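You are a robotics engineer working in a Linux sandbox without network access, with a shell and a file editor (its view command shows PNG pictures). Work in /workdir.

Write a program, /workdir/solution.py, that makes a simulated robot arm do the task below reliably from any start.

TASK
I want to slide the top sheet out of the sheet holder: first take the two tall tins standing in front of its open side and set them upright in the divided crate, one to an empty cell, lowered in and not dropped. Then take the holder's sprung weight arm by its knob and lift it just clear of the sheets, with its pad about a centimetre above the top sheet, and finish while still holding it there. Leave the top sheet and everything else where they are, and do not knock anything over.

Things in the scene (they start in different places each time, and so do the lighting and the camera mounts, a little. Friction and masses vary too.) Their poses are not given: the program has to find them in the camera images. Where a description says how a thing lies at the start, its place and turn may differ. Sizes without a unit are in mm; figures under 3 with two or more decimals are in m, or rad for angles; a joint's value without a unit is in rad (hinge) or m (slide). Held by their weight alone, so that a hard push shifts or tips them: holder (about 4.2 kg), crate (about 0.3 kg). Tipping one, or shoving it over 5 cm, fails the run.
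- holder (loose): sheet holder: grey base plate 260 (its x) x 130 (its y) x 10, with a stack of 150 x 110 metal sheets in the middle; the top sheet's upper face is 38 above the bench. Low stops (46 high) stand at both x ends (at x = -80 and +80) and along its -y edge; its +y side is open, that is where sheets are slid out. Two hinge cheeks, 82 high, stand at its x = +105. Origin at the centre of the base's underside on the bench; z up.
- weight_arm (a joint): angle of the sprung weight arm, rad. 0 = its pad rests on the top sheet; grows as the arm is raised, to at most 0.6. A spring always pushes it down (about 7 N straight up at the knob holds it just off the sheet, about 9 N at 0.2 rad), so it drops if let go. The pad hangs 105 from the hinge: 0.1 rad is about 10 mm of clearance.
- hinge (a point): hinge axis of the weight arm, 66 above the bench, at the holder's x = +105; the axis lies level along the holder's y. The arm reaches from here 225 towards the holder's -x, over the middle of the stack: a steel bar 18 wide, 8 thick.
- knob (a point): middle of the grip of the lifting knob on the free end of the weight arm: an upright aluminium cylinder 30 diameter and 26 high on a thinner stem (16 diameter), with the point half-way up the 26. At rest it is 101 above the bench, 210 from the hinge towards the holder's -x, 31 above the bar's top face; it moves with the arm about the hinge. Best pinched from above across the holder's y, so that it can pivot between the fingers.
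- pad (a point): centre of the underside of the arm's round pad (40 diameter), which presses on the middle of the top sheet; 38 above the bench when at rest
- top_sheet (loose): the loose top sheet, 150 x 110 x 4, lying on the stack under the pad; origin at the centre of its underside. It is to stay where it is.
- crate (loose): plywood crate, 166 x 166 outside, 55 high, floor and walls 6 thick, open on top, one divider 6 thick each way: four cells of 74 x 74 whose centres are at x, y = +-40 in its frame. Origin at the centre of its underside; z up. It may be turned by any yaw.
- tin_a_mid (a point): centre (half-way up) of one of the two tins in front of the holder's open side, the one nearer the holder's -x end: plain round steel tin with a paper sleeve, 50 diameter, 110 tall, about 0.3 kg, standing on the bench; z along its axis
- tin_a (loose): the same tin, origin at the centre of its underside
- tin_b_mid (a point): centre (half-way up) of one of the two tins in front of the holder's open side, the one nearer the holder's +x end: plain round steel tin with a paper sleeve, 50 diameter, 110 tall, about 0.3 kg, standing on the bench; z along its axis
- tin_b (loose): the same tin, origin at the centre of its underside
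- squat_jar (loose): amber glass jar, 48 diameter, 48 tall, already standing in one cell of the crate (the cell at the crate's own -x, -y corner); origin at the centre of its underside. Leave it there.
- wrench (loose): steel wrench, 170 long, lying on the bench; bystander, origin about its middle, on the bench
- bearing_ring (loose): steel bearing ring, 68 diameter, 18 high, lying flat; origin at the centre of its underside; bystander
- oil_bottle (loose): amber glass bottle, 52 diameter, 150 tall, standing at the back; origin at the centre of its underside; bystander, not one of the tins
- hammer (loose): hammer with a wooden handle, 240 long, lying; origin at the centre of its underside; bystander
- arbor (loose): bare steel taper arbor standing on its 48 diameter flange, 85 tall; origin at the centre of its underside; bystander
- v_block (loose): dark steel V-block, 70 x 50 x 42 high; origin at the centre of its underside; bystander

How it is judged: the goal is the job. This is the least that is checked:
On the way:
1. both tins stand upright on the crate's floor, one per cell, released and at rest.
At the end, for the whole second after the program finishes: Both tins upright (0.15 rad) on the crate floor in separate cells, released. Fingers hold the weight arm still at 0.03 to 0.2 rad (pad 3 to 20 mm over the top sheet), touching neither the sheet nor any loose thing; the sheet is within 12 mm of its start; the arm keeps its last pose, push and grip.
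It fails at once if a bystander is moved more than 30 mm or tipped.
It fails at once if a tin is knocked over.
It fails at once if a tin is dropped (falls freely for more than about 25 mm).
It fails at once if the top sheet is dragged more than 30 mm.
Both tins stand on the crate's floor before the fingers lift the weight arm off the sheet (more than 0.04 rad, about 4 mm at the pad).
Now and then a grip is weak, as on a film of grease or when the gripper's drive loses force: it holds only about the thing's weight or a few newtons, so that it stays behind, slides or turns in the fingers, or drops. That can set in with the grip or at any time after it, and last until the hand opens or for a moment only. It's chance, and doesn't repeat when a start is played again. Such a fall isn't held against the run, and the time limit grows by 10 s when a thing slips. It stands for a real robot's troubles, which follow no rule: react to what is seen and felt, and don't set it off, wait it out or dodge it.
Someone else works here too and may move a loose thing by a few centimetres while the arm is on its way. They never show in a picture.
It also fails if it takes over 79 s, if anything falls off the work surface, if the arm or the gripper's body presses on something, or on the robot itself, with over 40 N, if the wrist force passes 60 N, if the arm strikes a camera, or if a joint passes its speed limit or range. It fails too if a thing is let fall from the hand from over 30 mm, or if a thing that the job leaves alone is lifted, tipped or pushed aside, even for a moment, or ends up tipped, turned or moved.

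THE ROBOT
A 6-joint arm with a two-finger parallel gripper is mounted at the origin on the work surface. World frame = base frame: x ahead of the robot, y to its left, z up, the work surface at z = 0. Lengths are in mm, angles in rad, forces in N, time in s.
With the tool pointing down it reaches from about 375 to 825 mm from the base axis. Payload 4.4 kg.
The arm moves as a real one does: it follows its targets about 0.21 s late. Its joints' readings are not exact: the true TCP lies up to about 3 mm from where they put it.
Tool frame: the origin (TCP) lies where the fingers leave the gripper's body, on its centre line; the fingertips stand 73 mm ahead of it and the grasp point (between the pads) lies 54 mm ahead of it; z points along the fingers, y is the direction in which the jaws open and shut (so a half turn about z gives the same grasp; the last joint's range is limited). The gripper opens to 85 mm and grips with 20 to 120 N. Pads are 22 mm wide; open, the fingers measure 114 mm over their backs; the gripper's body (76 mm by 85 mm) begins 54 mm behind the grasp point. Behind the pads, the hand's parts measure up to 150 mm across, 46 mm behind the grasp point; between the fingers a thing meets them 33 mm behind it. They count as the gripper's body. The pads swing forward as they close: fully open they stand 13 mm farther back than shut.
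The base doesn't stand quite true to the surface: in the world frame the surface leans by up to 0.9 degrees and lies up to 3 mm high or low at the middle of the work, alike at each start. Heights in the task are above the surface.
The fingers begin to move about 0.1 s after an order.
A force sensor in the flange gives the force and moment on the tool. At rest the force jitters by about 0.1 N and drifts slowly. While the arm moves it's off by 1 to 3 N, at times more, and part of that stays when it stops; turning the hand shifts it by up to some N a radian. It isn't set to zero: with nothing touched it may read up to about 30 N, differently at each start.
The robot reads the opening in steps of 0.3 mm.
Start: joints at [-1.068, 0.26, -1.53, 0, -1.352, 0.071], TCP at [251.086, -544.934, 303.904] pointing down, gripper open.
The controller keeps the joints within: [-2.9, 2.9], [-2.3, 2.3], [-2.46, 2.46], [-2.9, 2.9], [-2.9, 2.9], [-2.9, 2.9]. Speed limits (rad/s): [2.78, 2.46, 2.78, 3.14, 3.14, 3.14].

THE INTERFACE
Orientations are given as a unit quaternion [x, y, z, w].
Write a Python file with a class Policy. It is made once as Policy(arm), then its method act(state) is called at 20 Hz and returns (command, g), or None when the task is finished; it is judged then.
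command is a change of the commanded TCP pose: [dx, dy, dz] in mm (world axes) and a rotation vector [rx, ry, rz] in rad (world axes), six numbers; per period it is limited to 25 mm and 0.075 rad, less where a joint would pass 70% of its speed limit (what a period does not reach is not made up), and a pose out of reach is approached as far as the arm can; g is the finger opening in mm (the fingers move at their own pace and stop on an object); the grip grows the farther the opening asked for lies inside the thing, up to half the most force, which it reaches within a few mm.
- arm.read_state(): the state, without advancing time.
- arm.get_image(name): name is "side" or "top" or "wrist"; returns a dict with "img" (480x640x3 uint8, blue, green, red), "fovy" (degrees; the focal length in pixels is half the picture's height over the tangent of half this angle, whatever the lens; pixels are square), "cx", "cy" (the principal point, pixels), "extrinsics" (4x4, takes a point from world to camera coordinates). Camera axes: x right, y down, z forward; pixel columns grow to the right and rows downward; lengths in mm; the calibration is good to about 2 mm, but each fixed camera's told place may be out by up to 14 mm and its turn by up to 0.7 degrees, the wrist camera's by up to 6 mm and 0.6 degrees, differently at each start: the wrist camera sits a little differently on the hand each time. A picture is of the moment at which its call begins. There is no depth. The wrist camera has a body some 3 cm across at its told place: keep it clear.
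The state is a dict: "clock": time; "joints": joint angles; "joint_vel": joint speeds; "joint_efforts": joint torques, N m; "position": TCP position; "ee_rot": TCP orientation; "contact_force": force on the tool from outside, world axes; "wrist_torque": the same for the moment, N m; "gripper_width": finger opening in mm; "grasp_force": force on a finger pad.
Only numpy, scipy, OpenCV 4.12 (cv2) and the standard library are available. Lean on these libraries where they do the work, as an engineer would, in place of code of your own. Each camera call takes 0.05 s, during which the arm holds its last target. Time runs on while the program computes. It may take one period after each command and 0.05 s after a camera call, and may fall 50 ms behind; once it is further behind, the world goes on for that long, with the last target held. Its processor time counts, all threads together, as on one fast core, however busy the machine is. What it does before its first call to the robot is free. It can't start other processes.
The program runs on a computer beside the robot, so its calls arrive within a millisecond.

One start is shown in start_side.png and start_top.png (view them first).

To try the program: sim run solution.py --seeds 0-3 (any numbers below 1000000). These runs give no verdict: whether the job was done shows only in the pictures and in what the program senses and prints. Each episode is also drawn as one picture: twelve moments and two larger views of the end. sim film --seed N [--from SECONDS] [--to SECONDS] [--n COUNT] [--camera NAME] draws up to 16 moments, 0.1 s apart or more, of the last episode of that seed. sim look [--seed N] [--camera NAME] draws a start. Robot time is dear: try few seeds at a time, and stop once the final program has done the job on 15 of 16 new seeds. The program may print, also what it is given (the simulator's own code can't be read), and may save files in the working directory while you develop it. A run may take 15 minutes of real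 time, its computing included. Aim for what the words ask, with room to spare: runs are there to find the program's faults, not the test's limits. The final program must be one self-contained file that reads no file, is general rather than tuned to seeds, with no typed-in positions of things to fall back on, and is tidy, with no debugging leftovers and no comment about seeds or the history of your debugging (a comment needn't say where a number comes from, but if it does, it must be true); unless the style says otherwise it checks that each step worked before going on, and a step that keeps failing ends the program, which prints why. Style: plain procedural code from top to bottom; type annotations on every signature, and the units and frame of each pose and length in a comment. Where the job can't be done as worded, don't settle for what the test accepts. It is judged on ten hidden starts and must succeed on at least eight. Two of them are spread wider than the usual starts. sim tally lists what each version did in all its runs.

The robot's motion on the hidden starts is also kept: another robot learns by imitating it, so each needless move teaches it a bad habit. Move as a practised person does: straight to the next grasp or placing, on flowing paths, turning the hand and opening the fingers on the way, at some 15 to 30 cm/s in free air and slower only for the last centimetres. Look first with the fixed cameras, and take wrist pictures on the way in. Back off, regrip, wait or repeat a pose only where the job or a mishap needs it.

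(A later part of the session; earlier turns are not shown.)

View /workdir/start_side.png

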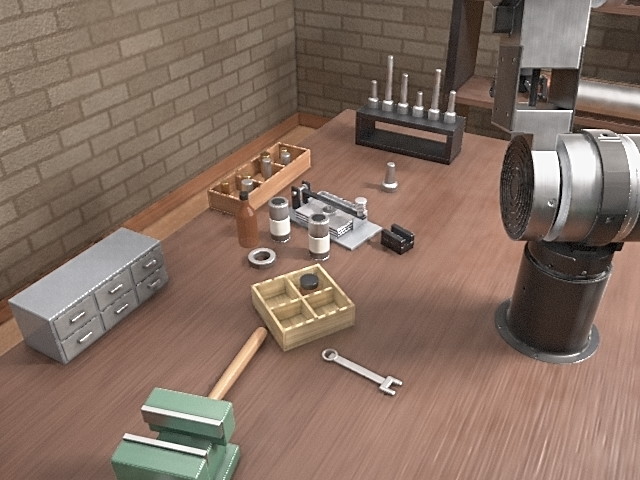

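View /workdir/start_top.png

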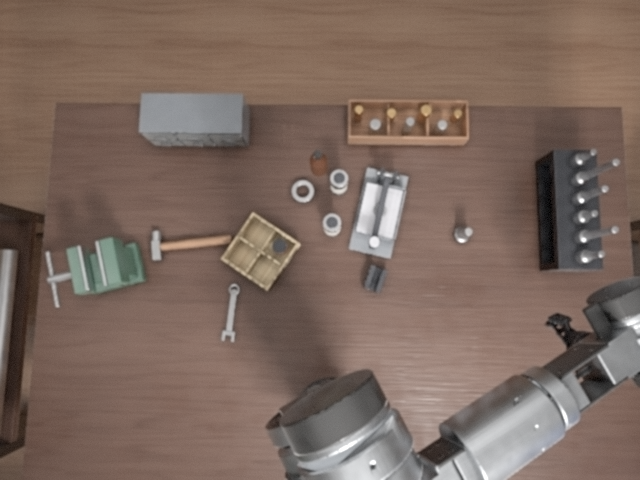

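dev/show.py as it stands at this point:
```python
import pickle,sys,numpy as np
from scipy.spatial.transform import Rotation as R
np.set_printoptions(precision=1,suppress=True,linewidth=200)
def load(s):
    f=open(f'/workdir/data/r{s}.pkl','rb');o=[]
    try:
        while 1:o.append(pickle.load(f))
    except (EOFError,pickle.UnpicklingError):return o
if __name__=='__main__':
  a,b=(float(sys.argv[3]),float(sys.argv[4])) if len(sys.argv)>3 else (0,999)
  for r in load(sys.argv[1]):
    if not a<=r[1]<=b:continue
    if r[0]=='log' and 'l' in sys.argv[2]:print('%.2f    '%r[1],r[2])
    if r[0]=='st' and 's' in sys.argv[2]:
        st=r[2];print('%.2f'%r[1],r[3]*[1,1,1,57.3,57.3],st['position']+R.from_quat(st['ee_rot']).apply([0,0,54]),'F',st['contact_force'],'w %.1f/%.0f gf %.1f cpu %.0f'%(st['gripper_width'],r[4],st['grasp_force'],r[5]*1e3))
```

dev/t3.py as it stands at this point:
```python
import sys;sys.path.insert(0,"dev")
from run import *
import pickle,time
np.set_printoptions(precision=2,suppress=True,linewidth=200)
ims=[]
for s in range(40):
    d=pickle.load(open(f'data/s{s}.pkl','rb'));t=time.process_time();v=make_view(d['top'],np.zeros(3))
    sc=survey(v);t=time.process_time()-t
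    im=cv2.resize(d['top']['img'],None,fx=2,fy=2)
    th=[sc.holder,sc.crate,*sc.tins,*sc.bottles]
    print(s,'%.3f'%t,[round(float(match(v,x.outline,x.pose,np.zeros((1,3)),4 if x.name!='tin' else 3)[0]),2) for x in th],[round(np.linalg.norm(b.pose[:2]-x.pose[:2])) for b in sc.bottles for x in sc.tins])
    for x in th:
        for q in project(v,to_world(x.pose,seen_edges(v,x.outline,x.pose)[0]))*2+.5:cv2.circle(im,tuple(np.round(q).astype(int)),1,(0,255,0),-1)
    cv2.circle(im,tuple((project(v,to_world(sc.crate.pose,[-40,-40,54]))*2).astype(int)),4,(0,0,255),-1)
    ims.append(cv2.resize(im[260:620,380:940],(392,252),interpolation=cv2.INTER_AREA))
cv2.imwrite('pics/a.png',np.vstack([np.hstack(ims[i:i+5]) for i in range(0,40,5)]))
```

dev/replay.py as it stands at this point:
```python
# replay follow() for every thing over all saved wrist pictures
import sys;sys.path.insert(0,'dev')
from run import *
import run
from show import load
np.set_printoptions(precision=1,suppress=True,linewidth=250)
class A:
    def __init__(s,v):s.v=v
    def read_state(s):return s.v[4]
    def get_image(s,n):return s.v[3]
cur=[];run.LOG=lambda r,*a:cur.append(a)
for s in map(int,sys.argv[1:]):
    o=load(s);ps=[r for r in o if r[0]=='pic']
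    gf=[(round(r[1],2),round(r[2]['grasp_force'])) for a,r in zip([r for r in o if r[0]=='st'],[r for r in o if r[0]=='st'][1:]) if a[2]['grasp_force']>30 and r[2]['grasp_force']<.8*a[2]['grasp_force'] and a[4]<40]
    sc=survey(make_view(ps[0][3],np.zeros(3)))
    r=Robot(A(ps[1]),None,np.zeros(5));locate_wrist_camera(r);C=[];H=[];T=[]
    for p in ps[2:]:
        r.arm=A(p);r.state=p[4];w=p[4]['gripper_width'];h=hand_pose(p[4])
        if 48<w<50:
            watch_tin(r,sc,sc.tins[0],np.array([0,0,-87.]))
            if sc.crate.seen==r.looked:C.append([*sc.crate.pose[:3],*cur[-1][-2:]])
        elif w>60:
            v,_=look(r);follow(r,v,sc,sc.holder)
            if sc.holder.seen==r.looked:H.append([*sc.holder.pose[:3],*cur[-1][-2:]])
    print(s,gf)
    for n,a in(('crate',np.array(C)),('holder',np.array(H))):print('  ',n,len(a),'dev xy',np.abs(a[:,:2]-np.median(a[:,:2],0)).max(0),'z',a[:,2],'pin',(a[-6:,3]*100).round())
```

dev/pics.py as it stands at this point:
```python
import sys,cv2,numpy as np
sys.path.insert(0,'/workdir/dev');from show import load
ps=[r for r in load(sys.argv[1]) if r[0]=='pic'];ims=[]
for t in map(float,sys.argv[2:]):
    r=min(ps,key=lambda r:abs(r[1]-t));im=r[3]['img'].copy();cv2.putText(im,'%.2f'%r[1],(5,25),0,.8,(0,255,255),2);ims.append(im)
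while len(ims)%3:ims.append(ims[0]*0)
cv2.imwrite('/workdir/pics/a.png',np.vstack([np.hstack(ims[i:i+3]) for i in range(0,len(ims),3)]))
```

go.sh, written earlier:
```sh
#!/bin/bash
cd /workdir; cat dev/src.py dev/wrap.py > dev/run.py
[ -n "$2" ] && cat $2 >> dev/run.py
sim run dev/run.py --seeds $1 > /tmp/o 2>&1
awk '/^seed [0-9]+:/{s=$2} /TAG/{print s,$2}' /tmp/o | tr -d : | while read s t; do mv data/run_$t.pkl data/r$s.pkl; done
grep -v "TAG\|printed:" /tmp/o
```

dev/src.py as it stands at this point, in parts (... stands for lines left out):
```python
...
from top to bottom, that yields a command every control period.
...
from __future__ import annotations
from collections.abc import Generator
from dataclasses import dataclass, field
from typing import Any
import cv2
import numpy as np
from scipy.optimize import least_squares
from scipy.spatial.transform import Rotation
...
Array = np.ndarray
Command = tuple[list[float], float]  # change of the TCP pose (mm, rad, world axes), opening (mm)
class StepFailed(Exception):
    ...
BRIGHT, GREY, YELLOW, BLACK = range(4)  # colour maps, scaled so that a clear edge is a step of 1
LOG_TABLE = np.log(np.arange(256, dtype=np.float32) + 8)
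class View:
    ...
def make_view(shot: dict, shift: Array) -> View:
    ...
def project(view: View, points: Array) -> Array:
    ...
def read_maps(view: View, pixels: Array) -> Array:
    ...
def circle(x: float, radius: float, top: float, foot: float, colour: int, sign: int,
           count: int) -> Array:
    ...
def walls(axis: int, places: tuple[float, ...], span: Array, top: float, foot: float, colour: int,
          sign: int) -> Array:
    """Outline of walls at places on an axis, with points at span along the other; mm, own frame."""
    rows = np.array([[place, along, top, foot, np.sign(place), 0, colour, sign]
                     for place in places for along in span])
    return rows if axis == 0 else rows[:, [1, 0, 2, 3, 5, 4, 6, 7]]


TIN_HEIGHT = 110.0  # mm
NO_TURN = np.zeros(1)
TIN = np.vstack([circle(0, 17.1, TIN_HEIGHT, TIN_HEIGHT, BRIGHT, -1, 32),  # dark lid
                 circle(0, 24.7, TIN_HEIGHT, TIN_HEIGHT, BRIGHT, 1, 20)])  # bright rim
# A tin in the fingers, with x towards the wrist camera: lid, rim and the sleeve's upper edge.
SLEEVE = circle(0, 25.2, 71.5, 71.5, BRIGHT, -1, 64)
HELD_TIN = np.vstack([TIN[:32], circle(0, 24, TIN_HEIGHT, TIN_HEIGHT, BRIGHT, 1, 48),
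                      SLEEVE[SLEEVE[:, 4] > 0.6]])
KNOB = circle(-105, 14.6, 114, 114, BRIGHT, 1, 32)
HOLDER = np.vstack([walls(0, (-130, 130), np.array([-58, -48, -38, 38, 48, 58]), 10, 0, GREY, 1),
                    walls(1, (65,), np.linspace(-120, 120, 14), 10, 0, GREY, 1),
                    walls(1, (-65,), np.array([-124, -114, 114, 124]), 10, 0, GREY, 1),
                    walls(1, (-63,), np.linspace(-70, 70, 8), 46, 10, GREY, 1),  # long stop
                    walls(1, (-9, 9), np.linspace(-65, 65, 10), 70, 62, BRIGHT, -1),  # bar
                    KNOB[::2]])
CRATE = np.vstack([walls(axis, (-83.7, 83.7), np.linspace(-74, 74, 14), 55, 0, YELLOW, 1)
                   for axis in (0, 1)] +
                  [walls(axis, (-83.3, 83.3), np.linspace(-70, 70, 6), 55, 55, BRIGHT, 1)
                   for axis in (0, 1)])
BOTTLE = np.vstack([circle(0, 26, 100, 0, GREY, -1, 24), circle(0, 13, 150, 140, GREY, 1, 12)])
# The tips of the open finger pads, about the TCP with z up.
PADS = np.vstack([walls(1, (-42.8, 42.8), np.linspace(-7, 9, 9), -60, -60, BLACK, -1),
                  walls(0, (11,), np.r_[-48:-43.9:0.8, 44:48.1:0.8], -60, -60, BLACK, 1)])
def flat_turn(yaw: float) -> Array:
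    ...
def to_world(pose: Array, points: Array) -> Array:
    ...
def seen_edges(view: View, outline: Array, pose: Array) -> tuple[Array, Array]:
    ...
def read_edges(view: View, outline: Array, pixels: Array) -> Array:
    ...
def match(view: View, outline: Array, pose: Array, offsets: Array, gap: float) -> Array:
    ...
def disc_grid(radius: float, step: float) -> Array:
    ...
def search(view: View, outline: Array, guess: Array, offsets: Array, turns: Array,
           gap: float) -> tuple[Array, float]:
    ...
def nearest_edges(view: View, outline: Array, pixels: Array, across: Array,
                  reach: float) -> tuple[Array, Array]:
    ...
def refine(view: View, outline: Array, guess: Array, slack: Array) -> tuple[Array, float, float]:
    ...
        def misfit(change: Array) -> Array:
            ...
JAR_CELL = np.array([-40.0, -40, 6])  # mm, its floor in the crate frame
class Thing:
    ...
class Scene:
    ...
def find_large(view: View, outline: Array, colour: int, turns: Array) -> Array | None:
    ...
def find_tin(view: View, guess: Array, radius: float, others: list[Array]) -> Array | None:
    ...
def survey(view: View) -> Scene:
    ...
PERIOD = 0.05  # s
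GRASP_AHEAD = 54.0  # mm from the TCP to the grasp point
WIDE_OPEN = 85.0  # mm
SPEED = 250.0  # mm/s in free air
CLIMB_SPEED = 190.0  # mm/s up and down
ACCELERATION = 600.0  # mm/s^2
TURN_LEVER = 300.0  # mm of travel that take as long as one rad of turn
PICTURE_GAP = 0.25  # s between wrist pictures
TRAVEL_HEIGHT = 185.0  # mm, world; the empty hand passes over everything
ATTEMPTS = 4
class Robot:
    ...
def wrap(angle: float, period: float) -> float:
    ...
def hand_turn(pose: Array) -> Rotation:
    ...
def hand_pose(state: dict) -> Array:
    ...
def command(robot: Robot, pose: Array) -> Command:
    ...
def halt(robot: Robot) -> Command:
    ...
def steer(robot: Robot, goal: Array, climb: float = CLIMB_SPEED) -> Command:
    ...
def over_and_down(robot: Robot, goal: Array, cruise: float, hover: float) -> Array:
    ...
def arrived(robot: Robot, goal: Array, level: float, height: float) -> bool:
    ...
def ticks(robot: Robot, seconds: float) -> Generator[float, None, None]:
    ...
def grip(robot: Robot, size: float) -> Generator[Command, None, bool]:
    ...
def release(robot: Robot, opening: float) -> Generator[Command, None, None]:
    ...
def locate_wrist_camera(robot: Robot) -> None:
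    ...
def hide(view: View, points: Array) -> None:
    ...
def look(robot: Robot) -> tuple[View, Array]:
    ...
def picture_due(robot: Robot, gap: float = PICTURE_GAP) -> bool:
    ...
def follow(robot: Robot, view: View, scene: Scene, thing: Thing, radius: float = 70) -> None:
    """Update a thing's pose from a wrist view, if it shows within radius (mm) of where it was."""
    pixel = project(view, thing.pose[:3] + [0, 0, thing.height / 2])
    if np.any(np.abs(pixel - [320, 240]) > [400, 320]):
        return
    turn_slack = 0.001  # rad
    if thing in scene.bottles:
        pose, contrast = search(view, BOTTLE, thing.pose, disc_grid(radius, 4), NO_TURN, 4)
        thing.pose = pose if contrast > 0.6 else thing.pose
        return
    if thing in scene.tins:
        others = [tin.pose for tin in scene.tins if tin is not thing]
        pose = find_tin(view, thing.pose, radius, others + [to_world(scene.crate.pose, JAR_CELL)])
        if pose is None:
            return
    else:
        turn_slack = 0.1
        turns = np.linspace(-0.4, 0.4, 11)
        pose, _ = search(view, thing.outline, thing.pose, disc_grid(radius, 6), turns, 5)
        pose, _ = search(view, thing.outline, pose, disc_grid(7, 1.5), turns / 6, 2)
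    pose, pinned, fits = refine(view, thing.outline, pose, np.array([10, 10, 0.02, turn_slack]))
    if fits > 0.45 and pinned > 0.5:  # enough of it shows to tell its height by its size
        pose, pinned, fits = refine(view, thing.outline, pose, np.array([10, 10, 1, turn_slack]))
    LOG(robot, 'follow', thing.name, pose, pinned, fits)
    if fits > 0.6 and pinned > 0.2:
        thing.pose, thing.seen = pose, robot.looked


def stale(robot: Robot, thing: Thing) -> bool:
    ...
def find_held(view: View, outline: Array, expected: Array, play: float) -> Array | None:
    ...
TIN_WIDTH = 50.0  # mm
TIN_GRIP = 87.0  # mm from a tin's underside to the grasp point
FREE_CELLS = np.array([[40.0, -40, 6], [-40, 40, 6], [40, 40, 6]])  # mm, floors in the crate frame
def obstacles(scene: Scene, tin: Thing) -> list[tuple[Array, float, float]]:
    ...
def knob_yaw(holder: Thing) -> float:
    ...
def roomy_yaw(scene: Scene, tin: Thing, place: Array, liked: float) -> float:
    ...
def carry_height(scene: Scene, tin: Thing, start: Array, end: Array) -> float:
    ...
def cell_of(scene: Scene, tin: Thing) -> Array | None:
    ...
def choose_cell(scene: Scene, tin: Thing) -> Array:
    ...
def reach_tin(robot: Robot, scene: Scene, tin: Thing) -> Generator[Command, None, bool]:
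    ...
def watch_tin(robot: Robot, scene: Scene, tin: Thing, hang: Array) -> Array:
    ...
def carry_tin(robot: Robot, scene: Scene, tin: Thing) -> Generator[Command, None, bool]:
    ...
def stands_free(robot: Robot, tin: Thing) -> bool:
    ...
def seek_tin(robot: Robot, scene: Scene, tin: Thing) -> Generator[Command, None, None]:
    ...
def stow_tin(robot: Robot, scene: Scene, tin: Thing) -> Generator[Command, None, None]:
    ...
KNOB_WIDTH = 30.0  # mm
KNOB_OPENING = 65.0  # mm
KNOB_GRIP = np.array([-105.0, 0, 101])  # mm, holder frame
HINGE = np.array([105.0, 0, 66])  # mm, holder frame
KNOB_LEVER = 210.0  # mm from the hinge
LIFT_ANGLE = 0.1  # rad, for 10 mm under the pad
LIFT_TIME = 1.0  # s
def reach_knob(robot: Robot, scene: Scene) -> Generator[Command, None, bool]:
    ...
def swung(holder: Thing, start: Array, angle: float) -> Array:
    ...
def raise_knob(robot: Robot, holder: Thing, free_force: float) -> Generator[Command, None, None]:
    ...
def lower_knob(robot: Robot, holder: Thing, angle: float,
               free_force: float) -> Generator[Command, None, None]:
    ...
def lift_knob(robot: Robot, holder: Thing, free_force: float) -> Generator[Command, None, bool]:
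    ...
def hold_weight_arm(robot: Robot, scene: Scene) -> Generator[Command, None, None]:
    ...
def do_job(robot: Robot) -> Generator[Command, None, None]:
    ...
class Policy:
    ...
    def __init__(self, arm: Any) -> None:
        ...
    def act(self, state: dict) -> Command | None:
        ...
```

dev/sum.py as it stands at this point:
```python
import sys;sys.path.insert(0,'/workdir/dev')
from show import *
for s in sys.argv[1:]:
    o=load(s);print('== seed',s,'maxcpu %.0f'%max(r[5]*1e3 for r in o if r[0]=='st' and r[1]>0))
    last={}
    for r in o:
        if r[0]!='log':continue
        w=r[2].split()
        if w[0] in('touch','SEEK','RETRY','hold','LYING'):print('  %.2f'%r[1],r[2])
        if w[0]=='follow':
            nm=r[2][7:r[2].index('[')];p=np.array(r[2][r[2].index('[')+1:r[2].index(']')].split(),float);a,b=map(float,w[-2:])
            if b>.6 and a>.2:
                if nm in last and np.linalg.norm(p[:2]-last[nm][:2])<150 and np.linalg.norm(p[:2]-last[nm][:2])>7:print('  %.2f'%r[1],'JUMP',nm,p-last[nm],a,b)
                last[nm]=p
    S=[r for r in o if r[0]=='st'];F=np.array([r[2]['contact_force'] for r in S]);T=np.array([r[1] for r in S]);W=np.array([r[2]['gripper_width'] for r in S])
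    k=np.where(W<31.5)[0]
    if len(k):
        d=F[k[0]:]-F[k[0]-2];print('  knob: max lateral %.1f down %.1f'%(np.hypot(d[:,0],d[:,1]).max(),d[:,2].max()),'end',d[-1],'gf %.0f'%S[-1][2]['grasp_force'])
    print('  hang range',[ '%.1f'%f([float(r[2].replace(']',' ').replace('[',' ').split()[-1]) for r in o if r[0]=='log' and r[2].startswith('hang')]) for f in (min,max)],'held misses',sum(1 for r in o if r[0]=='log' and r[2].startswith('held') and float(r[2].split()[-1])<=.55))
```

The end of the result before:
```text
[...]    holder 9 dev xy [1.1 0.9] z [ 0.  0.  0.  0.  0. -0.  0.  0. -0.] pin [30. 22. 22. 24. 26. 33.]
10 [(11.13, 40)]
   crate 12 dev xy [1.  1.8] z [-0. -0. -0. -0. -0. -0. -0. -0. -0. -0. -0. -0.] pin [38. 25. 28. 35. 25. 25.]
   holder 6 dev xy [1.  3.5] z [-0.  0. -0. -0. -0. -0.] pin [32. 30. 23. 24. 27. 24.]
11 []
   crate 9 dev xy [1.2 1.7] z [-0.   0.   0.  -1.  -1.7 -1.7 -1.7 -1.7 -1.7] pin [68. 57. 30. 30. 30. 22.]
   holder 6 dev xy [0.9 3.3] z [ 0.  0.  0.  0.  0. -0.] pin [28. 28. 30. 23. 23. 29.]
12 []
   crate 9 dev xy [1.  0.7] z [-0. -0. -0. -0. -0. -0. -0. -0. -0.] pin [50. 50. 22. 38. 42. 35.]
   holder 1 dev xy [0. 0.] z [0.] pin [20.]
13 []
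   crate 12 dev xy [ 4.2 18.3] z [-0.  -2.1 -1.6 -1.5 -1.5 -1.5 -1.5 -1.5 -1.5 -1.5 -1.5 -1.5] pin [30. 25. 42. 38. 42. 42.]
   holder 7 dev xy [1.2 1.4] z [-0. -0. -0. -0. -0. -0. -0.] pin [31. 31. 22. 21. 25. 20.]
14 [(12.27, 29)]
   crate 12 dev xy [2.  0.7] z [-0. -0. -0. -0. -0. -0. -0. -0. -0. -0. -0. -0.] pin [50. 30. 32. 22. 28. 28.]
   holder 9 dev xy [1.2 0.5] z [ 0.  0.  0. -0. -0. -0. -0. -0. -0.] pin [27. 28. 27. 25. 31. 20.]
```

```bash
cd /workdir; python3 dev/show.py 10 sl 10.8 11.7 | cut -c1-130 | grep -v follow; python3 dev/show.py 14 sl 11.9 13.0| cut -c1-130| grep -v follow
```

```text
10.83 [675.3  -5.3 137.9   1.8   0. ] [671.6  -6.1 102.7] F [ 1.5 10.7  3.1] w 48.9/38 gf 62.8 cpu 1
10.88     held [-0.73 -0.15 -2.92  0.  ] 0.73 0.61
10.88     hang [ -0.44   0.   -88.64]
10.88 [672.9   0.2 151.6   1.8   0. ] [672.7  -5.7 108.2] F [ 2.4 11.2  3.3] w 48.9/38 gf 62.8 cpu 44
10.98 [671.1   4.3 156.9   1.8   0. ] [674.1  -5.4 121.4] F [ 3.1 12.3  3.2] w 48.9/38 gf 63.0 cpu 2
11.03 [668.7   9.8 160.7   1.8   0. ] [675.1  -5.4 128.5] F [ 2.6 10.3  2.2] w 48.9/38 gf 63.1 cpu 1
11.08 [665.7  16.7 163.5   1.8   0. ] [675.1  -5.4 135.6] F [ 3.2 10.8  4.6] w 48.9/38 gf 63.1 cpu 1
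11.13     held [-1.28  0.34 -6.68  0.  ] 0.73 0.61
11.13     hang [ -0.44   0.   -95.32]
11.13 [657.2  35.9 170.9   1.8   0. ] [674.5  -4.9 142.6] F [ 4.3 10.5  5.6] w 49.1/38 gf 40.1 cpu 45
11.23 [652.4  46.9 173.1   1.8   0. ] [673.1   1.5 156. ] F [3.2 9.7 4.7] w 49.1/38 gf 37.0 cpu 1
11.28 [647.3  58.3 174.2   1.8   0. ] [673.    7.  162.6] F [3.6 9.1 5.1] w 49.1/38 gf 36.9 cpu 2
11.33 [642.3  69.8 174.8   1.8   0. ] [671.6  14.6 168. ] F [3.8 9.  6.4] w 49.1/38 gf 36.9 cpu 1
11.38     held [-0.48  0.55  2.28  0.  ] 0.71 0.54
11.38     hang [ -0.44   0.   -95.32]
11.38 [632.2  92.5 175.4   1.8   0. ] [668.   24.3 171.6] F [3.9 9.7 5.3] w 49.1/38 gf 36.9 cpu 48
11.48 [627.2 104.  175.4   1.8   0. ] [656.7  46.4 175. ] F [ 3.1 11.1  4.4] w 49.1/38 gf 36.9 cpu 1
11.53 [622.2 115.4 175.4   1.8   0. ] [651.1  56.6 176.2] F [ 3.7 12.4  3.5] w 49.1/38 gf 36.9 cpu 1
11.58 [617.1 126.9 175.4   1.8   0. ] [645.7  67.2 177.2] F [3.6 9.6 5.2] w 49.1/38 gf 36.9 cpu 1
11.63     held [-0.84  0.49  1.43 -0.  ] 0.73 0.45
11.63     hang [ -0.44   0.   -95.32]
11.63 [607.1 149.6 175.4   1.8   0. ] [640.   78.7 177.9] F [ 3.1 11.4  5.3] w 49.1/38 gf 36.9 cpu 42
11.97 [ 648.4 -180.4  134.5  -14.4    0. ] [ 644.  -179.7  100.6] F [ 5.2  3.9 -6.5] w 48.9/38 gf 63.0 cpu 2
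12.02     held [ 0.89 -0.28  1.26  0.  ] 0.75 0.95
12.02     hang [ -0.83   0.   -89.34]
12.02 [ 646.7 -174.7  149.6  -14.4    0. ] [ 645.3 -180.   106.3] F [ 4.3  3.3 -5.9] w 48.9/38 gf 63.0 cpu 22
12.12 [ 645.4 -170.4  155.6  -14.4    0. ] [ 647.2 -180.4  119.5] F [ 4.5  4.2 -5.6] w 48.9/38 gf 63.1 cpu 1
12.17 [ 643.7 -164.6  160.1  -14.4    0. ] [ 648.2 -180.5  126.3] F [ 5.7  6.6 -7.4] w 48.9/38 gf 62.7 cpu 2
12.22 [ 641.5 -157.4  163.5  -14.4    0. ] [ 648.  -180.5  133.1] F [ 6.1  4.2 -6.6] w 48.9/38 gf 62.5 cpu 1
12.27     held [ 0.39 -0.19 -1.3   0.  ] 0.77 0.93
12.27     hang [ -0.83   0.   -89.34]
12.27 [ 635.5 -137.3  168.7  -14.4    0. ] [ 647.1 -179.9  140. ] F [ 5.3  3.1 -4.4] w 49.4/38 gf 28.5 cpu 21
12.37 [ 632.1 -125.8  169.8  -14.4    0. ] [ 647.6 -173.7  155.2] F [ 5.5  3.4 -5.1] w 48.6/38 gf 66.6 cpu 2
12.42 [ 628.5 -113.8  170.3  -14.4    0. ] [ 648.4 -168.7  162.4] F [ 5.6  2.3 -5.5] w 48.6/38 gf 66.7 cpu 1
12.47 [ 624.9 -101.9  170.5  -14.4    0. ] [ 647.7 -161.1  167.5] F [ 6.6  1.6 -4.8] w 48.6/38 gf 66.7 cpu 2
12.52     held [-0.   -0.02 -2.99  0.  ] 0.75 0.95
12.52     hang [ -0.83   0.   -89.34]
12.52 [617.8 -78.  170.7 -14.4   0. ] [ 644.9 -151.1  170.3] F [ 7.1  1.6 -4.1] w 48.6/38 gf 66.7 cpu 41
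12.62 [614.2 -66.  170.7 -14.4   0. ] [ 635.2 -127.2  171.7] F [ 4.4  4.3 -5. ] w 48.6/38 gf 66.7 cpu 2
12.67 [610.6 -54.1 170.7 -14.4   0. ] [ 630.2 -116.2  172.2] F [ 4.5  3.  -4.7] w 48.6/38 gf 66.8 cpu 1
12.72 [607.  -42.1 170.7 -14.4   0. ] [ 625.6 -104.8  172.7] F [ 5.5  3.3 -6.5] w 48.6/38 gf 66.8 cpu 2
12.77     held [ 0.44 -0.19 -2.75  0.  ] 0.79 0.90
12.77     hang [ -0.83   0.   -89.34]
12.77 [599.9 -18.2 170.7 -14.4   0. ] [621.  -92.6 173.2] F [ 6.   4.5 -5. ] w 48.6/38 gf 66.8 cpu 47
12.87 [596.3  -6.3 170.7 -14.4   0. ] [613.6 -67.9 173.7] F [ 6.2  5.9 -6.5] w 48.6/38 gf 66.8 cpu 2
12.92 [592.7   5.7 170.7 -14.4   0. ] [610.1 -57.  174. ] F [ 4.3  3.5 -6.1] w 48.6/38 gf 66.8 cpu 2
12.97 [589.1  17.7 170.7 -14.4   0. ] [606.8 -45.6 174.3] F [ 4.5  3.3 -5.7] w 48.6/38 gf 66.8 cpu 2
```

```bash
cd /workdir; python3 - <<'E'
s=open('dev/src.py').read()
def rep(a,b):
    global s
    assert s.count(a)==1,(s.count(a),a)
    s=s.replace(a,b)
rep('''    pose, pinned, fits = refine(view, thing.outline, pose, np.array([10, 10, 0.02, turn_slack]))
    if fits > 0.45 and pinned > 0.5:  # enough of it shows to tell its height by its size
        pose, pinned, fits = refine(view, thing.outline, pose, np.array([10, 10, 1, turn_slack]))
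    LOG(robot, 'follow', thing.name, pose, pinned, fits)
    if fits > 0.6 and pinned > 0.2:
''','''    # Its size in the picture tells its height, which is believed the more, the more of it shows.
    sized, pinned, _ = refine(view, thing.outline, pose, np.array([10, 10, 3, turn_slack]))
    pose[:3] += min(1.0, 2 * pinned ** 2) * (sized - pose)[:3]
    pose, pinned, fits = refine(view, thing.outline, pose, np.array([10, 10, 0.02, turn_slack]))
    LOG(robot, 'follow', thing.name, pose, pinned, fits)
    if fits > 0.6 and pinned > (0.12 if thing is scene.holder else 0.18):
''')
rep("np.linspace(-74, 74, 14), 55, 0","np.linspace(-74, 74, 12), 55, 0")
rep("np.linspace(-70, 70, 6), 55, 55","np.linspace(-70, 70, 10), 55, 55")
open('dev/src.py','w').write(s)
s=open('dev/sum.py').read()
s+='''    print('  dips',[(round(r[1],2),round(r[2]['grasp_force'])) for a,r in zip(S,S[1:]) if a[2]['grasp_force']>25 and r[2]['grasp_force']<.8*a[2]['grasp_force'] and a[4]<40 and a[4]==r[4]])
'''
s=s.replace("b>.6 and a>.2","b>.6 and a>.18").replace("if w[0] in('touch','SEEK','RETRY','hold','LYING')","if w[0] in('touch','SEEK','RETRY','LYING') or (w[0]=='hold' and (w[1]=='shift' or abs(float(w[1]))>2 or w[-1]=='True'))")
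open('dev/sum.py','w').write(s)
E
cat dev/src.py dev/wrap.py > dev/run.py; python3 dev/t3.py | awk '{printf "%s %s %s %s | ",$1,$4,$(NF-1),$NF}'; echo; python3 dev/replay.py 3 5 10 11 12 13;  dev/go.sh 15-22 | grep -v "drawn"; python3 dev/sum.py 15 16 17 18 19 20 21 22
```

```text
0 0.74, [118, 206] | 1 0.78, [248, 93] | 2 0.73, [255, 127] | 3 0.71, [280, 158] | 4 0.82, [380, 316] | 5 0.78, [166, 82] | 6 0.64, [211, 97] | 7 0.81, [300, 150] | 8 0.85, [304, 169] | 9 0.8, [262, 121] | 10 0.74, [230, 100] | 11 0.7, [114, 137] | 12 0.75, [186, 165] | 13 0.73, [137, 91] | 14 0.71, [229, 155] | 15 0.73, [207, 83] | 16 0.82, [187, 108] | 17 0.73, [256, 164] | 18 0.74, [166, 75] | 19 0.78, [174, 116] | 20 0.66, [251, 178] | 21 0.71, [140, 103] | 22 0.71, [327, 188] | 23 0.8, [227, 111] | 24 0.8, [203, 156] | 25 0.75, [262, 153] | 26 0.67, [231, 99] | 27 0.76, [187, 88] | 28 0.76, [90, 179] | 29 0.75, [229, 104] | 30 0.86, [254, 108] | 31 0.69, [202, 79] | 32 0.75, [276, 165] | 33 0.79, [186, 70] | 34 0.71, [296, 214] | 35 0.66, [280, 144] | 36 0.83, [234, 150] | 37 0.69, [195, 70] | 38 0.76, [204, 82] | 39 0.83, [241, 116] | 
3 []
   crate 13 dev xy [1.2 1.7] z [-0.  -0.9 -1.3 -2.5 -2.8 -3.1 -3.4 -4.8 -2.5 -2.2 -1.7 -1.6 -1.6] pin [34. 43. 57. 48. 50. 39.]
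   holder 10 dev xy [2.4 1.2] z [-0.  -0.  -0.1 -0.2 -0.5 -0.8 -0.9 -1.  -1.1 -1.3] pin [19. 16. 17. 19. 21. 17.]
5 []
   crate 13 dev xy [2.3 4. ] z [-0.5 -0.9 -1.7 -2.1 -2.4 -2.5 -3.2 -2.9 -1.7 -1.8 -1.7 -1.9 -2.3] pin [20. 45. 27. 41. 30. 27.]
   holder 11 dev xy [2.7 3.2] z [-0.3 -0.6 -0.7 -0.8 -0.8 -1.1 -1.3 -1.3 -1.6 -2.  -2.1] pin [17. 30. 15. 34. 31. 25.]
10 [(11.13, 40)]
   crate 13 dev xy [1.2 1.7] z [-0.2 -0.3 -0.6 -2.  -2.5 -2.6 -2.7 -3.4 -3.6 -3.4 -3.2 -3.2 -3.3] pin [25. 27. 41. 41. 39. 32.]
   holder 11 dev xy [2.  1.4] z [ 0.3  0.1 -0.  -0.2 -0.9 -1.2 -1.8 -1.9 -2.1 -2.3 -2.5] pin [16. 24. 20. 16. 20. 18.]
11 []
   crate 9 dev xy [0.8 1.1] z [-0.2 -0.  -0.2 -1.2 -1.7 -1.  -0.1 -0.   0. ] pin [66. 59. 32. 45. 36. 27.]
   holder 13 dev xy [3.8 4.7] z [ 0.6  1.7  1.9  1.7  1.5  1.2  0.8  1.1  0.9 -0.1 -1.9 -2.6 -3.1] pin [16. 23. 25. 36. 28. 28.]
12 []
   crate 10 dev xy [1.4 1.1] z [-0.5 -1.1 -1.2 -1.4 -1.6 -1.7 -1.8 -1.8 -1.8 -1.9] pin [50. 30. 20. 41. 50. 41.]
   holder 12 dev xy [2.4 2.8] z [ 0.5  0.4  0.4  0.2 -0.4 -0.6 -0.8 -1.  -1.1 -1.1 -1.2 -1.4] pin [16. 16. 17. 15. 14. 30.]
13 []
   crate 13 dev xy [4.  3.7] z [-1.  -2.2 -2.2 -1.6 -1.5 -1.5 -1.7 -1.9 -2.3 -3.1 -3.2 -3.3 -3.3] pin [25. 30. 41. 39. 48. 50.]
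   holder 15 dev xy [1.5 3. ] z [ 0.6  0.4  0.  -0.3 -0.6 -0.7 -1.  -1.1 -1.3 -1.4 -1.5 -1.6 -2.3 -2.8 -3.3] pin [22. 17. 24. 30. 19. 23.]
seed 15: ran (20.41 s, 0.16 s of it while the program computed)
  peaks (forces smoothed over 0.04 s; joint_speed as a share of its limit): {'wrist_N': 21.56, 'joint_speed': 0.29}
    Done: both tins stand in the crate and the weight arm is held clear of the sheets.
seed 16: ran (21.64 s, 0.14 s of it while the program computed)
  peaks (forces smoothed over 0.04 s; joint_speed as a share of its limit): {'wrist_N': 27.32, 'joint_speed': 0.29}
    Done: both tins stand in the crate and the weight arm is held clear of the sheets.
seed 17: ran (20.4 s, 0.15 s of it while the program computed)
  peaks (forces smoothed over 0.04 s; joint_speed as a share of its limit): {'wrist_N': 21.19, 'joint_speed': 0.21}
    Done: both tins stand in the crate and the weight arm is held clear of the sheets.
seed 18: stopped at 14.38 s: the force at the wrist passed 60 N (14.38 s, 0.14 s of it while the program computed)
  peaks (forces smoothed over 0.04 s; joint_speed as a share of its limit): {'wrist_N': 68.44, 'joint_speed': 0.31}
seed 19: ran (21.62 s, 0.12 s of it while the program computed)
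  peaks (forces smoothed over 0.04 s; joint_speed as a share of its limit): {'wrist_N': 24.73, 'joint_speed': 0.28}
    Done: both tins stand in the crate and the weight arm is held clear of the sheets.
seed 20: ran (20.55 s, 0.15 s of it while the program computed)
  peaks (forces smoothed over 0.04 s; joint_speed as a share of its limit): {'wrist_N': 21.73, 'joint_speed': 0.2}
    Done: both tins stand in the crate and the weight arm is held clear of the sheets.
seed 21: ran (21.03 s, 0.13 s of it while the program computed)
  peaks (forces smoothed over 0.04 s; joint_speed as a share of its limit): {'wrist_N': 35.88, 'joint_speed': 0.38}
    Done: both tins stand in the crate and the weight arm is held clear of the sheets.
seed 22: ran (21.07 s, 0.12 s of it while the program computed)
  peaks (forces smoothed over 0.04 s; joint_speed as a share of its limit): {'wrist_N': 21.35, 'joint_speed': 0.2}
    Done: both tins stand in the crate and the weight arm is held clear of the sheets.
8 run
== seed 15 maxcpu 63
  8.01 touch 0.41 25.64 10.45
  14.36 touch -1.23 26.76 10.54
  19.06 hold shift [-0.06 -0.91  0.    0.01]
  knob: max lateral 9.0 down 4.9 end [ -5.5   3.3 -10.3] gf 31
  hang range ['-89.4', '-87.5'] held misses 0
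  dips []
== seed 16 maxcpu 61
  7.94 touch 0.29 28.17 12.62
  15.44 touch 1.15 15.79 10.41
  20.29 hold shift [-1.08 -0.27 -0.    0.01]
  knob: max lateral 11.6 down 4.8 end [-7.3  2.9 -9.2] gf 33
  hang range ['-88.5', '-87.8'] held misses 0
  dips []
== seed 17 maxcpu 66
  7.20 touch 2.39 4.66 9.27
  13.95 touch -0.68 25.83 10.47
  19.05 hold shift [ 0.53 -1.03 -0.    0.01]
  knob: max lateral 12.8 down 8.0 end [-5.8  3.9 -9.8] gf 33
  hang range ['-89.6', '-89.4'] held misses 0
  dips []
== seed 18 maxcpu 75
  7.44 touch 1.09 28.99 11.65
  hang range ['-88.8', '-87.8'] held misses 0
  dips []
== seed 19 maxcpu 69
  7.92 touch -1.00 16.70 12.13
  15.32 touch 0.16 26.18 12.45
  20.27 hold shift [ 0.35 -0.66  0.    0.  ]
  knob: max lateral 11.9 down 8.3 end [ -7.1   1.7 -10.4] gf 32
  hang range ['-88.8', '-88.2'] held misses 0
  dips []
== seed 20 maxcpu 64
  7.25 touch 1.23 23.82 11.05
  13.85 touch 1.80 21.73 10.41
  19.20 hold shift [-0.09 -0.49  0.    0.01]
  knob: max lateral 12.6 down 7.6 end [  6.2   2.3 -13.2] gf 32
  hang range ['-89.8', '-89.1'] held misses 0
  dips []
== seed 21 maxcpu 65
  7.73 touch 0.38 23.46 10.20
  15.03 touch 0.95 38.14 17.37
  19.43 hold 0.00 10.77 [ 2.67 -0.16 19.36 -0.    0.  ] 0.01 True
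  19.68 hold shift [-1.48  0.76 -0.   -0.01]
  knob: max lateral 9.5 down 5.1 end [ -4.3  -3.2 -10.9] gf 33
  hang range ['-89.1', '-88.3'] held misses 1
  dips [(5.93, 35), (5.98, 25)]
== seed 22 maxcpu 59
  7.42 touch 0.76 26.14 10.86
  14.32 touch -1.22 23.29 10.98
  19.72 hold shift [-1.37 -1.75  0.    0.01]
  knob: max lateral 8.7 down 6.9 end [ -8.1  -2.5 -10. ] gf 32
  hang range ['-89.2', '-88.8'] held misses 0
  dips []
```

```bash
cd /workdir; python3 dev/show.py 18 sl 12.6 15 | cut -c1-130; python3 dev/pics.py 18 12.5 13 13.3 13.6 13.9 14.3; python3 dev/show.py 21 l 18 20;  python3 dev/show.py 21 s 14.7 15.3;
```

View /workdir/pics/a.png

```text
12.69 [645.7  98.  233.6  -0.9   0. ] [666.7  39.1 263.3] F [-4.5 -7.6 -3.1] w 48.9/38 gf 63.2 cpu 1
12.74 [642.4 110.1 227.1  -0.9   0. ] [661.8  49.8 261.8] F [-5.8 -9.9 -3.6] w 48.9/38 gf 63.2 cpu 1
12.79 [639.2 122.1 220.6  -0.9   0. ] [658.7  60.7 258.8] F [ -3.7 -10.4  -2.8] w 48.9/38 gf 63.2 cpu 1
12.84     held [ 0.87 -0.02  1.17  0.  ] 0.47 0.95
12.84     follow crate [552.39 235.54  -2.8    3.82] 0.48 0.98
12.84     hang [ -0.59   0.   -87.85]
12.84 [633.2 143.4 209.1  -0.9   0. ] [655.8  72.3 254.4] F [ -2.3 -10.9  -3.5] w 48.9/38 gf 63.2 cpu 53
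12.94 [629.9 155.4 202.6  -0.9   0. ] [648.6  96.3 242.5] F [-4.8 -7.8 -2.7] w 48.9/38 gf 63.2 cpu 1
12.99 [626.7 166.7 196.4  -0.9   0. ] [645.1 106.9 236.6] F [ -4.9 -10.1  -2.3] w 48.9/38 gf 63.2 cpu 1
13.04 [623.9 177.  190.6  -0.9   0. ] [642.3 117.9 231.3] F [ -4.4 -10.3  -2.6] w 48.9/38 gf 63.2 cpu 2
13.09     held [ 1.01 -0.05  1.33  0.  ] 0.42 0.94
13.09     follow crate [551.77 235.54  -2.83   3.82] 0.30 0.97
13.09     hang [ -0.59   0.   -87.85]
13.09 [618.5 195.5 180.1  -0.9   0. ] [639.6 129.6 226.1] F [-4.  -8.9 -3. ] w 48.9/38 gf 63.2 cpu 48
13.19 [616.2 203.3 173.7  -0.9   0. ] [633.4 153.3 216.2] F [-2.5 -8.4 -3. ] w 48.9/38 gf 63.2 cpu 1
13.24 [614.4 209.6 168.2  -0.9   0. ] [630.4 163.4 211.4] F [-3.1 -9.9 -2.3] w 48.9/38 gf 63.2 cpu 1
13.29 [612.9 214.7 163.7  -0.9   0. ] [628.  173.4 206.3] F [-2.8 -9.8 -2.3] w 48.9/38 gf 63.2 cpu 1
13.34     held [ 1.15 -0.06  1.77 -0.  ] 0.40 0.92
13.34     follow crate [551.01 234.96  -2.86   3.82] 0.20 0.97
13.34     hang [ -0.59   0.   -87.85]
13.34 [610.  222.9 156.3  -0.9   0. ] [625.5 183.4 200.7] F [-3.2 -9.1 -2. ] w 48.9/38 gf 63.2 cpu 54
13.44 [609.  225.6 154.2  -0.9   0. ] [620.7 200.9 187.8] F [-3.2 -7.3 -3.5] w 48.9/38 gf 63.2 cpu 2
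13.49 [608.5 227.  150.5  -0.9   0. ] [618.1 207.  180.6] F [-3.3 -8.4 -2.3] w 48.9/38 gf 63.2 cpu 1
13.54 [608.2 227.9 145.4  -0.9   0. ] [615.6 212.  173.4] F [-3.5 -9.2 -2.7] w 48.9/38 gf 63.2 cpu 1
13.59     held [ 1.18 -0.02  1.56 -0.  ] 0.41 0.91
13.59     follow crate [549.67 234.07  -3.16   3.82] 0.43 0.91
13.59     hang [ -0.59   0.   -87.85]
13.59 [606.5 227.8 132.4  -0.9   0. ] [613.3 216.2 166.7] F [-3.2 -8.2 -2.9] w 48.9/38 gf 63.2 cpu 49
13.69 [606.5 227.8 125.9  -0.9   0. ] [610.1 222.4 155.4] F [-4.  -8.4 -3.1] w 48.9/38 gf 63.2 cpu 1
13.74 [606.5 227.8 119.4  -0.9   0. ] [609.3 224.3 151. ] F [-5.3 -9.1 -2.8] w 48.9/38 gf 63.2 cpu 1
13.79 [606.5 227.8 114.   -0.9   0. ] [609.3 225.8 146.5] F [-4.1 -8.2 -2.5] w 48.9/38 gf 63.2 cpu 1
13.84     held [ 1.34 -0.08  1.75 -0.  ] 0.48 0.95
13.84     follow crate [548.99 233.47 -10.03   3.82] 0.39 0.78
13.84     hang [ -0.59   0.   -87.85]
13.84 [605.8 227.3 102.8  -0.9   0. ] [609.2 226.6 141.4] F [-4.7 -8.5 -2.8] w 48.9/38 gf 63.2 cpu 51
13.94 [605.8 227.3  98.6  -0.9   0. ] [607.8 226.9 129.3] F [-4.  -8.6 -3.1] w 48.9/38 gf 63.2 cpu 1
13.99 [605.8 227.3  96.   -0.9   0. ] [606.9 226.7 123.2] F [-4.2 -9.1 -2.7] w 48.9/38 gf 63.2 cpu 1
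14.04 [605.8 227.3  93.9  -0.9   0. ] [606.7 226.6 117.2] F [-4.6 -8.9 -2.5] w 48.9/38 gf 63.2 cpu 1
14.09     held [ 1.57 -0.11  1.99 -0.  ] 0.42 0.95
14.09     follow crate [548.33 233.56 -16.75   3.82] 0.43 0.90
14.09     hang [ -0.59   0.   -87.85]
14.09 [605.2 227.5  88.   -0.9   0. ] [606.4 226.7 111.3] F [ -3.5 -10.6  -2.4] w 48.9/38 gf 63.2 cpu 63
14.19 [605.2 227.5  86.2  -0.9   0. ] [605.4 226.5 101. ] F [-4.  -9.8 -3.4] w 48.9/38 gf 63.2 cpu 2
14.24 [605.2 227.5  84.8  -0.9   0. ] [605.  226.5  97.2] F [-4.2 -9.1 -3.3] w 48.9/38 gf 63.2 cpu 1
14.29 [605.2 227.5  83.7  -0.9   0. ] [605.2 226.7  94.3] F [-4.3 -9.2 -2.9] w 48.9/50 gf 63.2 cpu 1
14.34 [605.2 227.5  82.7  -0.9   0. ] [605.3 226.9  91.9] F [-11.2  -6.8  40. ] w 48.9/50 gf 67.8 cpu 2
19.43     held [ 0.01  0.02  0.46 -0.  ] 0.09 0.59
19.43     hold 0.00 10.77 [ 2.67 -0.16 19.36 -0.    0.  ] 0.01 True
19.68     held [ 0.02  0.02  0.42 -0.  ] 0.11 0.65
19.68     hold -0.42 11.06 [ 3.03 -0.18 20.27  0.    0.  ] 0.00 False
19.68     hold shift [-1.48  0.76 -0.   -0.01]
14.73 [449.5  99.3  93.8 -56.7   0. ] [450.3  99.4 100.1] F [-5.1  3.9 -2.6] w 49.7/50 gf 12.4 cpu 2
14.78 [449.5  99.3  93.  -56.7   0. ] [450.3  99.4  99.2] F [-4.7  4.7 -1.9] w 49.7/50 gf 12.4 cpu 1
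14.83 [449.5  99.3  92.2 -56.7   0. ] [450.3  99.4  98.2] F [-5.3  4.8 -1.9] w 49.7/50 gf 12.4 cpu 2
14.88 [449.5  99.3  91.4 -56.7   0. ] [450.1  99.4  97.1] F [-5.3  5.2 -1.9] w 49.7/50 gf 12.4 cpu 2
14.93 [449.5  99.3  90.6 -56.7   0. ] [450.   99.3  96. ] F [-5.8  4.9 -2.2] w 49.7/50 gf 12.4 cpu 1
14.98 [449.5  99.3  89.8 -56.7   0. ] [449.8  99.3  94.8] F [-5.   4.5 -2.6] w 49.7/50 gf 12.4 cpu 1
15.03 [449.5  99.3  94.1 -56.7   0. ] [450.   99.3  94.1] F [-4.4  8.2 36.2] w 49.7/50 gf 17.4 cpu 1
15.08 [449.5  99.3  94.1 -56.7   0. ] [450.1  99.4  93.5] F [-5.9  6.9 37.2] w 49.7/85 gf 18.0 cpu 1
15.13 [449.5  99.3  94.1 -56.7   0. ] [450.1  99.4  93.1] F [-5.4  5.9 35. ] w 49.7/85 gf 17.7 cpu 1
15.18 [449.5  99.3  94.1 -56.7   0. ] [450.1  99.4  93.1] F [-6.2  4.7 33.8] w 49.7/85 gf 17.5 cpu 1
15.23 [449.5  99.3  94.1 -56.7   0. ] [449.9  99.3  92.9] F [-4.1  5.   0.8] w 55.7/85 gf 0.0 cpu 1
15.28 [449.5  99.3 100.1 -56.7   0. ] [449.9  99.3  92.9] F [-4.2  4.6 -0.5] w 62.8/85 gf 0.0 cpu 22
```

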